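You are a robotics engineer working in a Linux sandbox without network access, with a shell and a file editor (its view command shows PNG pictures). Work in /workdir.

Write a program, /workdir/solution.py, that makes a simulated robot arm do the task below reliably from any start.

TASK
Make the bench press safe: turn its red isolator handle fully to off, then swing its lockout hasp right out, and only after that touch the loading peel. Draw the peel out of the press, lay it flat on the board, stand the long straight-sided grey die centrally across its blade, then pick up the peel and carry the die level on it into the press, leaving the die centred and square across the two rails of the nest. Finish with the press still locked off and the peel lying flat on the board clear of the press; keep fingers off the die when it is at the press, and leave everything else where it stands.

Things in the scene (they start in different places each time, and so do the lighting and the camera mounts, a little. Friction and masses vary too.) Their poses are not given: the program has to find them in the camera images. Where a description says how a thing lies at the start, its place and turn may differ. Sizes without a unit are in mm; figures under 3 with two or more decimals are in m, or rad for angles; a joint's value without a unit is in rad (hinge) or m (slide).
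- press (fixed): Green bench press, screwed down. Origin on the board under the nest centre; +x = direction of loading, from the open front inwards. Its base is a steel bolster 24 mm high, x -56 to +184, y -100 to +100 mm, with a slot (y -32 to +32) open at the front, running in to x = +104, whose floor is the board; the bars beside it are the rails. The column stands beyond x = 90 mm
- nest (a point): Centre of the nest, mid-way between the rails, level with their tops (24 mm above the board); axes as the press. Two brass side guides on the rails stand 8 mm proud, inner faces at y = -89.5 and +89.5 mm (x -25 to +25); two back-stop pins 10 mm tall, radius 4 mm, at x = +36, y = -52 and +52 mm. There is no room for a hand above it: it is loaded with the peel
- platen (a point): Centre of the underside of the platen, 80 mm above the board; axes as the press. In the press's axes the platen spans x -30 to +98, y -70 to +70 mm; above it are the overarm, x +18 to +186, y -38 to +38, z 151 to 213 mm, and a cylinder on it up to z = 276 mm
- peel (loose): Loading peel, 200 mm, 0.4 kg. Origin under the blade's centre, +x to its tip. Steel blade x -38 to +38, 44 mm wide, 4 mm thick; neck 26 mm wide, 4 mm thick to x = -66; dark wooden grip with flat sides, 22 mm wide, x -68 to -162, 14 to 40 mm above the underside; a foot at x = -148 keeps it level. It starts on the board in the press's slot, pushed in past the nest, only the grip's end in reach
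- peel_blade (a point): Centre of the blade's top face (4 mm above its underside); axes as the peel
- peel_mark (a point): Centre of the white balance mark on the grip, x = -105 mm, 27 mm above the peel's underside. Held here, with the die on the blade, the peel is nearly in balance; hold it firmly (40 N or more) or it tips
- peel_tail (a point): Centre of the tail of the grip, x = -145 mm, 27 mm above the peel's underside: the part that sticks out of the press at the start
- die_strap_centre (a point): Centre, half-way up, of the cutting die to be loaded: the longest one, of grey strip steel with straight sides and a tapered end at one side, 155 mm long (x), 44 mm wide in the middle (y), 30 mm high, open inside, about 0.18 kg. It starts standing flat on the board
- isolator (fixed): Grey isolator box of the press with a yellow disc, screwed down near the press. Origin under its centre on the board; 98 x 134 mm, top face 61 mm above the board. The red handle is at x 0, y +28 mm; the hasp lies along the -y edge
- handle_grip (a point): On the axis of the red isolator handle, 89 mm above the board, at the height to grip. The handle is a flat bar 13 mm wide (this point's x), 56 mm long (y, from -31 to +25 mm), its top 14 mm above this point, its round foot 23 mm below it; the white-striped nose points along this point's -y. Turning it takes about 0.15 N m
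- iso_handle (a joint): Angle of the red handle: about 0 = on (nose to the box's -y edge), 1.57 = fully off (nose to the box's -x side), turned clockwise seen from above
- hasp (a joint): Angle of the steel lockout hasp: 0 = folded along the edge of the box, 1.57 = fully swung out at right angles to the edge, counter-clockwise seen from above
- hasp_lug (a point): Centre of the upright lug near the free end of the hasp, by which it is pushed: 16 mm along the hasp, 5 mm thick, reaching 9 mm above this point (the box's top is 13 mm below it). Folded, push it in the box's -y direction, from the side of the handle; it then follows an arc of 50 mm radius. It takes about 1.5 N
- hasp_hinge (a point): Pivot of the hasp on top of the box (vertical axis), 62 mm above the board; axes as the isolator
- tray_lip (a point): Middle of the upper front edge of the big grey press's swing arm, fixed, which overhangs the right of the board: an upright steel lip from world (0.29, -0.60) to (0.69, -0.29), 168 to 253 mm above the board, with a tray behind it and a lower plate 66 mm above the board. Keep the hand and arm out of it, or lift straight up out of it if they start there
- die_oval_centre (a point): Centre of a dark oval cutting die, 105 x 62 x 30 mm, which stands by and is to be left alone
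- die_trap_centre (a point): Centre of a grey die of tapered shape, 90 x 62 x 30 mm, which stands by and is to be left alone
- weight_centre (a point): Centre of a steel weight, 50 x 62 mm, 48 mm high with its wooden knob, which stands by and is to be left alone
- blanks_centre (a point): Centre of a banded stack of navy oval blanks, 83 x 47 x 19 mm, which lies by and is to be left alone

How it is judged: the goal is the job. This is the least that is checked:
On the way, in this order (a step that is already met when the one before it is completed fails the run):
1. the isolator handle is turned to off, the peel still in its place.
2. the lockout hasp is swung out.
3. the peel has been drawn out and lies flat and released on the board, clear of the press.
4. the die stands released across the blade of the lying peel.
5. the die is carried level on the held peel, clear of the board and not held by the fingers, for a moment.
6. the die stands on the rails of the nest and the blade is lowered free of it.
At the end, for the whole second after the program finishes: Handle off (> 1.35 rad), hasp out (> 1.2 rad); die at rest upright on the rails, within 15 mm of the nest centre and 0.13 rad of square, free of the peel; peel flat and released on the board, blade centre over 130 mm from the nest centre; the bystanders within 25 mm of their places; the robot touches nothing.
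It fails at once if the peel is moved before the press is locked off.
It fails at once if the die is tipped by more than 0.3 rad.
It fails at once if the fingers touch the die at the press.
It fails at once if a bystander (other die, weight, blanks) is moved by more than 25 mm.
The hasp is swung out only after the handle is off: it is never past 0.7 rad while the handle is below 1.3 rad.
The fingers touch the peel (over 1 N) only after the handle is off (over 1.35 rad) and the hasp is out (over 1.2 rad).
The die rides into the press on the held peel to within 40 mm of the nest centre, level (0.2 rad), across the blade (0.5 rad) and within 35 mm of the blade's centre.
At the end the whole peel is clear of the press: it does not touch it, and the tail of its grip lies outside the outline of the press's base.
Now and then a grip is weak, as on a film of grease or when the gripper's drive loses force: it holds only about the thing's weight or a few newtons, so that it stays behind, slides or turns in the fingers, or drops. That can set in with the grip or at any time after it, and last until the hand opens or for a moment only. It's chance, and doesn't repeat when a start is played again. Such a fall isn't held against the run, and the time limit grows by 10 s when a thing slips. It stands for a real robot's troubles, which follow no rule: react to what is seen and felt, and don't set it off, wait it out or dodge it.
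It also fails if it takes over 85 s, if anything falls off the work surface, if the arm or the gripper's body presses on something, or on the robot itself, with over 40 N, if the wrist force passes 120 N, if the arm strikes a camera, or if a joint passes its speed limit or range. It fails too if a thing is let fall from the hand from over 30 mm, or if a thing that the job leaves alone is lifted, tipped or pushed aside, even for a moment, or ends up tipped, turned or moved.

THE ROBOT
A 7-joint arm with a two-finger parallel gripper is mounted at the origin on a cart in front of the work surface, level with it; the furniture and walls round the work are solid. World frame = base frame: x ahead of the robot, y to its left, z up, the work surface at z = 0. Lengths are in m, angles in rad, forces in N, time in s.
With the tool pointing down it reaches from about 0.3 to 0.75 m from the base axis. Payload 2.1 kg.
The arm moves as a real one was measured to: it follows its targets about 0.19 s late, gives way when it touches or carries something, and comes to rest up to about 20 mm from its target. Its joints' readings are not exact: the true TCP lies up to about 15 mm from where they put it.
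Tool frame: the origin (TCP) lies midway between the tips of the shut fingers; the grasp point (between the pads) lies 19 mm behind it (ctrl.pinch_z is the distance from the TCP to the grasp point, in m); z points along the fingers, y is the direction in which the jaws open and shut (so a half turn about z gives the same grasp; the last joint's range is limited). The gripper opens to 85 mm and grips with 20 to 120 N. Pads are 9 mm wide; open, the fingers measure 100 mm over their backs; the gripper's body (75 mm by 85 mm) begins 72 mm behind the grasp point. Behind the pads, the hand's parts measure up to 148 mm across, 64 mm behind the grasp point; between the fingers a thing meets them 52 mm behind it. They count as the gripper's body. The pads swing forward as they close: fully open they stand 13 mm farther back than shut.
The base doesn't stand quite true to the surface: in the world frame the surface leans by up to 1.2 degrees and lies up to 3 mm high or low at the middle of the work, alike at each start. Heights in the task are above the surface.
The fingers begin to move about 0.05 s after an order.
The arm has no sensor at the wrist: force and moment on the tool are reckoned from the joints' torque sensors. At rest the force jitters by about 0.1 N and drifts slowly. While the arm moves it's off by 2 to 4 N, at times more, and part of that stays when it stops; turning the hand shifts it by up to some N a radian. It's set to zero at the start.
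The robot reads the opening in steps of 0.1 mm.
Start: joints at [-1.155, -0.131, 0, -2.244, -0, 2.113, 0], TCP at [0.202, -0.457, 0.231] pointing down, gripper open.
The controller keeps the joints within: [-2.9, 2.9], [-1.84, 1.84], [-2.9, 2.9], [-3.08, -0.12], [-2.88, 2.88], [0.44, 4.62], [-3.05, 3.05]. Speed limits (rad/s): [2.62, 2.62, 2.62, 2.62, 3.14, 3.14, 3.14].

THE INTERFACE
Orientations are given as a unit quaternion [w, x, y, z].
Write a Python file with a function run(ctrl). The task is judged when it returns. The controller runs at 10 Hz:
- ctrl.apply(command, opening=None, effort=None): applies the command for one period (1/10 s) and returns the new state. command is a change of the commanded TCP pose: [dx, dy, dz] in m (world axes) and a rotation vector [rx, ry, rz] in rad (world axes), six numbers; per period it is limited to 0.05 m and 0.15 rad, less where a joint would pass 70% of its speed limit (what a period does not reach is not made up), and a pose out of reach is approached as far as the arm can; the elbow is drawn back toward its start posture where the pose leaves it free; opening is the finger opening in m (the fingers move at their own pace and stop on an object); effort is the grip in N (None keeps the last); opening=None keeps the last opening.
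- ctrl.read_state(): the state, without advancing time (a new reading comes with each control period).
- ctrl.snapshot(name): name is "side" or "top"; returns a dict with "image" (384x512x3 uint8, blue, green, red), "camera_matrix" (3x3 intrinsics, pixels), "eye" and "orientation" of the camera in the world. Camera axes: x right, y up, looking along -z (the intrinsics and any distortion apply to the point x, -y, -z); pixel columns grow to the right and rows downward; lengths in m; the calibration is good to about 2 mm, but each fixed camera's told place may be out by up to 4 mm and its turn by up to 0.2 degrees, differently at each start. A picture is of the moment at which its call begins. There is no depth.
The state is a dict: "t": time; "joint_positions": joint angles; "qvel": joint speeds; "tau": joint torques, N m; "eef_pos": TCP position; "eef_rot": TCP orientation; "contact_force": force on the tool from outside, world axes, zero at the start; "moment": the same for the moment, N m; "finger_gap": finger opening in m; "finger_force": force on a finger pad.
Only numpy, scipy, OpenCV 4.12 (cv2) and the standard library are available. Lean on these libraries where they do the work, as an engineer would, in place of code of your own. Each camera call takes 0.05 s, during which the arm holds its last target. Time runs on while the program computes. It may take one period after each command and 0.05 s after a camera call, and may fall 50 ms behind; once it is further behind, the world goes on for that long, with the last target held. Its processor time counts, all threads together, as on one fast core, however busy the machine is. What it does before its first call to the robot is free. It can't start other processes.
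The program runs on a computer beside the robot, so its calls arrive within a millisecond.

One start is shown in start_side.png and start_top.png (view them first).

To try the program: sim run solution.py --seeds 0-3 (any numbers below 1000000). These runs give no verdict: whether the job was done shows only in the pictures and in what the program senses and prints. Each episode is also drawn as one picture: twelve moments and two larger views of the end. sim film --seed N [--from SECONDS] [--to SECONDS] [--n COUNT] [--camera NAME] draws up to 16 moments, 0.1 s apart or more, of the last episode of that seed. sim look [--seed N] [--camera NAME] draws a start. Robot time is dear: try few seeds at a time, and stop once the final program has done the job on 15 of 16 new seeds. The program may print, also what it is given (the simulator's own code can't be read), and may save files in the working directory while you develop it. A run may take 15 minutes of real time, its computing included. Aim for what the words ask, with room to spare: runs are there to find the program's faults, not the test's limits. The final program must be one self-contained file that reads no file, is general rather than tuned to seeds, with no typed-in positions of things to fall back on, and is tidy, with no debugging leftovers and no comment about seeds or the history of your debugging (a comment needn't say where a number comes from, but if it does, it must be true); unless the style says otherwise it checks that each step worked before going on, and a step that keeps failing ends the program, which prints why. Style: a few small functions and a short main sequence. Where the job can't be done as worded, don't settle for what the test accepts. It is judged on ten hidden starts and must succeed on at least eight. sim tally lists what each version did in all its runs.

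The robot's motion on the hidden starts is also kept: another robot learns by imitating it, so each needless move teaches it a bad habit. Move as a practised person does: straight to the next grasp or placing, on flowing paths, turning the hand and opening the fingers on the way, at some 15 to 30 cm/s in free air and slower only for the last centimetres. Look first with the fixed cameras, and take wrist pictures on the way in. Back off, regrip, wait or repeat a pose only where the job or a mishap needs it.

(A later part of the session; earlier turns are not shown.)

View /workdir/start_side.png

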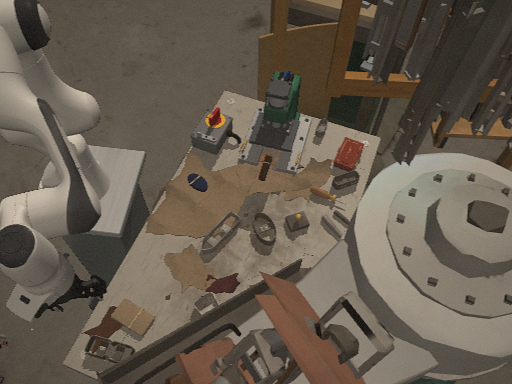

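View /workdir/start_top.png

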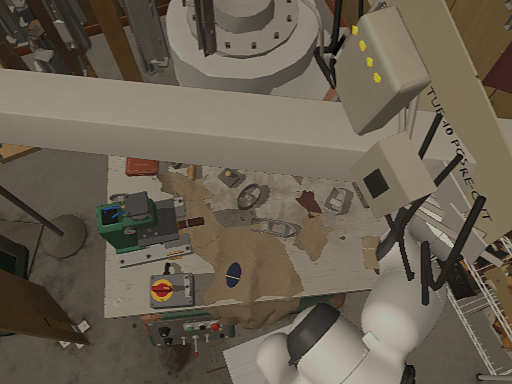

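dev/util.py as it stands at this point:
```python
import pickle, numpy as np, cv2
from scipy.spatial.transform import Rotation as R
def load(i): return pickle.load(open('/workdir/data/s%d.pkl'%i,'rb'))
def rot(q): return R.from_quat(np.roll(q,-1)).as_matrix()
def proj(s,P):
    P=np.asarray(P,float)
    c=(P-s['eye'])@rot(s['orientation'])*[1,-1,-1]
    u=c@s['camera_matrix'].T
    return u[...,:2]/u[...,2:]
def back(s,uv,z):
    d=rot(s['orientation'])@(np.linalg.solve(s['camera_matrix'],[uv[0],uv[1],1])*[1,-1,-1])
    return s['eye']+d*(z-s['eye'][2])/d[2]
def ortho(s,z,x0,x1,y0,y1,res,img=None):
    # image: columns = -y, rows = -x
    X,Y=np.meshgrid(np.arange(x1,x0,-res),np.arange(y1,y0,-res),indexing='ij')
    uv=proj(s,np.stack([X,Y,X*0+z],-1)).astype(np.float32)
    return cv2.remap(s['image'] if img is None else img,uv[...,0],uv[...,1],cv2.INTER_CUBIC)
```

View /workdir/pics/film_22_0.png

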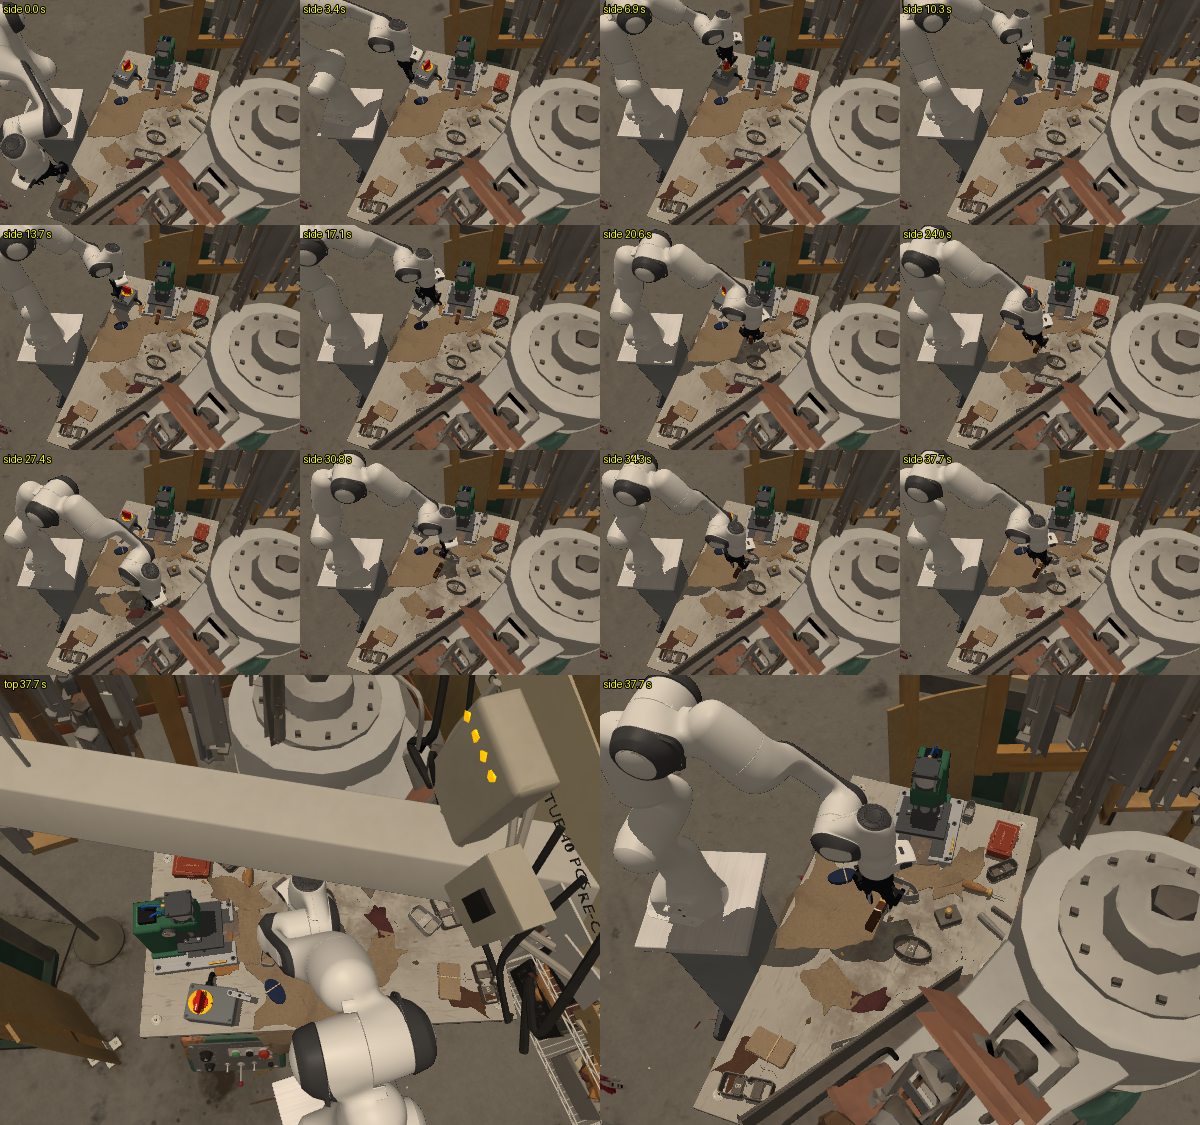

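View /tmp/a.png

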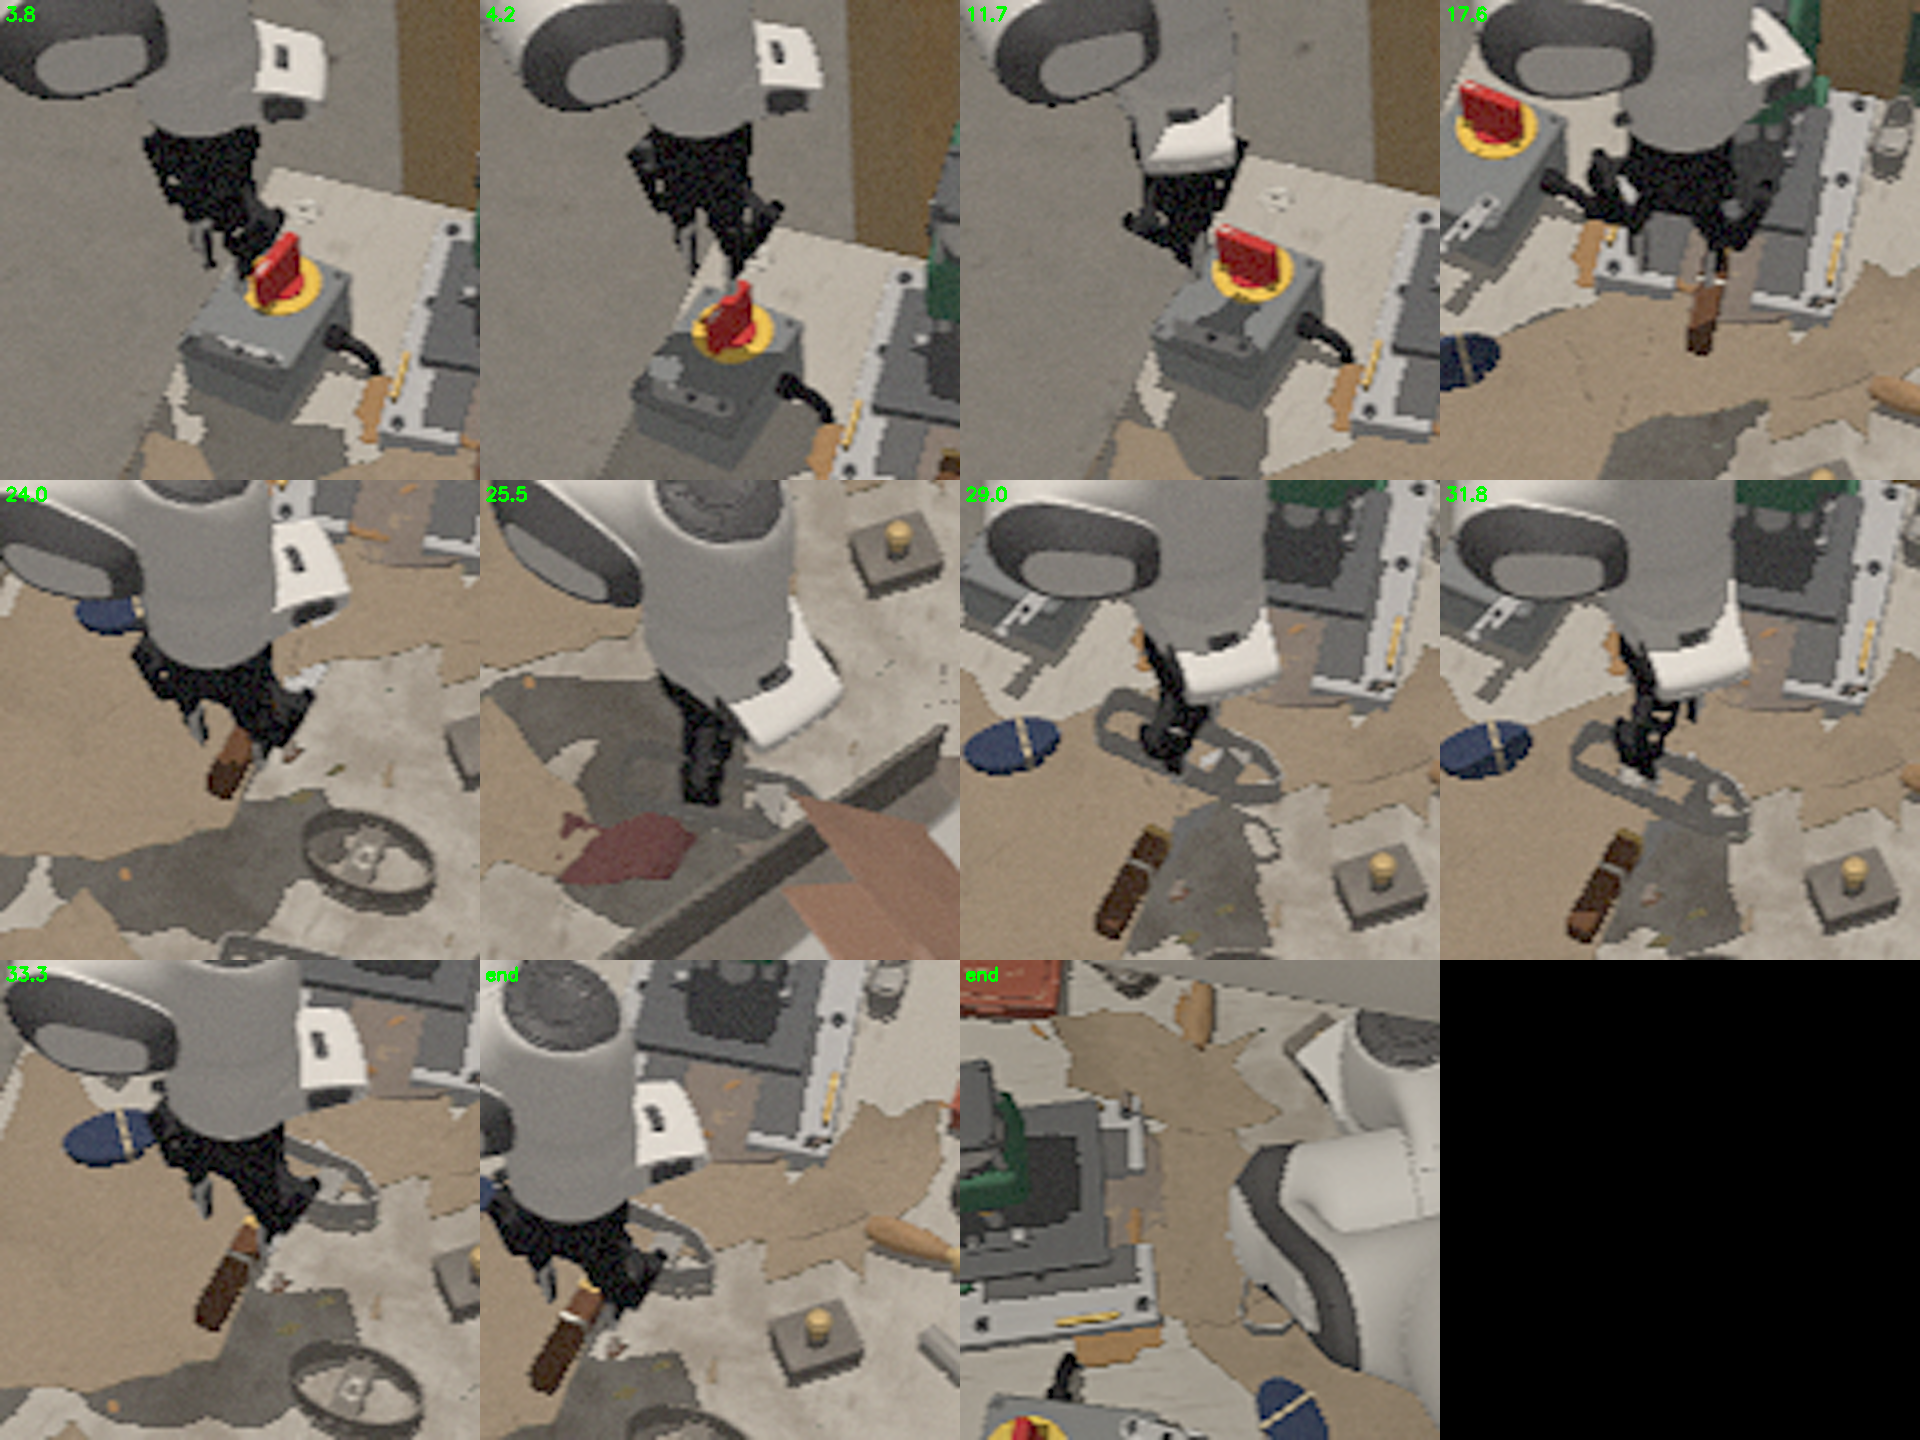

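```bash
cd /workdir/dev; cat > a3.py <<'E'
from util import *
np.set_printoptions(suppress=True,linewidth=200,precision=2)
def jac(q):
    T=np.eye(4);Z=[];O=[]
    for a,d,al,t in zip([0,0,0,.0825,-.0825,0,.088,0],[.333,0,.316,0,.384,0,0,.2984],np.array([0,-1,1,1,-1,1,1,0])*np.pi/2,[*q,0]):
        c,s,ca,sa=np.cos(t),np.sin(t),np.cos(al),np.sin(al)
        T=T@np.array([[c,-s,0,a],[s*ca,c*ca,-sa,-d*sa],[s*sa,c*sa,ca,d*ca],[0,0,0,1]]);Z.append(T[:3,2]);O.append(T[:3,3])
    return np.array([np.r_[np.cross(z,O[7]-o),z] for z,o in zip(Z[:7],O)]).T
if __name__=='__main__':
  log,pics=pickle.load(open('/workdir/data/ex1.pkl','rb'))
  due=log[0][0].copy();sg=np.zeros(7);rows=[];E=[];prev=log[0]
  for c,s in log:
    due=due+(prev[0]-due)*(1-np.exp((prev[1]['t']-s['t'])/.133));
    dq=s['joint_positions']-prev[1]['joint_positions'];sg=np.clip(sg+dq/.002,-1,1);prev=(c,s)
    M=rot(s['eef_rot']);D=R.from_euler('z',due[3]).as_matrix()@np.diag([1,-1,-1])
    e=np.r_[s['eef_pos']-due[:3],R.from_matrix(M@D.T).as_rotvec()*.2]*1000
    rows.append((jac(s['joint_positions']),sg.copy(),s['qvel']));E.append(e)
  E=np.array(E);W=np.diag([1,1,1,.2,.2,.2])*1000
  print('raw',E.std(0))
  for name,kx in(('joint',0),('hyb.3',.3),('hyb',1),('hyb3',3)):
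    A=[]
    for J,sg,v in rows:
        C=W@J@np.linalg.inv(np.diag([40,30,50,25,35,25,10])+kx*J.T@np.diag([750]*3+[15]*3)@J)
        A.append(np.c_[C*sg,C,C*v])
    A=np.array(A)
    for n in (14,21):
        B=A[:,:,:n];w=np.linalg.lstsq(B.reshape(-1,n),E.ravel(),rcond=None)[0];print(name,n,(E-B@w).std(0),w[:7],w[7:14],w[14:])
  A=np.array([np.c_[W@J*sg,W@J] for J,sg,v in rows]);w=np.linalg.lstsq(A.reshape(-1,14),E.ravel(),rcond=None)[0];print(w*1000)
E
python3 a3.py
```

```text
raw [4.47 3.1  3.02 1.89 2.03 3.72]
joint 14 [3.48 2.5  2.44 1.22 2.11 1.73] [ 0.03 -0.24  0.07 -0.2  -0.19 -0.16 -0.19] [ 0.12  0.41 -0.16  0.07 -0.01 -0.09 -0.02] []
joint 21 [2.99 2.23 2.27 1.18 1.75 1.6 ] [-0.   -0.2   0.12 -0.18 -0.16 -0.12 -0.17] [ 0.16  0.43 -0.26  0.06 -0.01 -0.09 -0.01] [ 0.41 -2.36 -1.35 -1.44 -1.87 -3.57 -0.06]
hyb.3 14 [2.24 2.22 1.69 1.1  1.11 1.78] [ 0.23 -0.78  0.16 -0.92 -0.33 -0.53 -0.31] [-0.03  1.62 -0.05 -0.98 -0.   -0.34 -0.04] []
hyb.3 21 [1.91 2.05 1.33 1.15 0.96 1.66] [ 0.15 -0.66  0.35 -0.8  -0.28 -0.54 -0.27] [-0.05  1.64 -0.13 -1.   -0.03 -0.33 -0.02] [ 1.23 -2.6  -4.54 -1.97 -3.56 -0.44 -0.11]
hyb 14 [2.62 2.36 1.93 1.33 1.68 1.72] [ 0.67 -1.38  0.44 -1.11 -0.47 -0.62 -0.53] [ 0.03  4.1  -0.22 -3.68 -0.02 -1.43 -0.07] []
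hyb 21 [2.36 2.2  1.71 1.35 1.62 1.61] [ 0.51 -1.18  0.87 -0.96 -0.41 -0.68 -0.46] [-0.05  4.12 -0.32 -3.71 -0.07 -1.41 -0.02] [ 2.52 -3.98 -9.9  -2.44 -6.87  2.41 -0.21]
hyb3 14 [3.33 2.58 2.18 1.75 1.93 1.76] [ 1.89 -3.12  1.   -0.38 -0.62 -0.66 -1.01] [  0.47  10.99  -0.99 -11.41  -0.05  -4.66  -0.1 ] []
hyb3 21 [3.16 2.46 2.   1.7  1.94 1.62] [ 1.82 -2.63  2.01 -0.36 -0.54 -0.7  -0.87] [  0.42  11.03  -1.21 -11.41  -0.14  -4.64  -0.  ] [  3.69  -9.6  -19.31   0.1  -13.75   2.03  -0.45]
[  0.67  -7.95   1.35  -8.14  -5.53  -6.58 -19.11   2.91  13.65  -3.27   2.65  -0.26  -3.76  -2.32]
```

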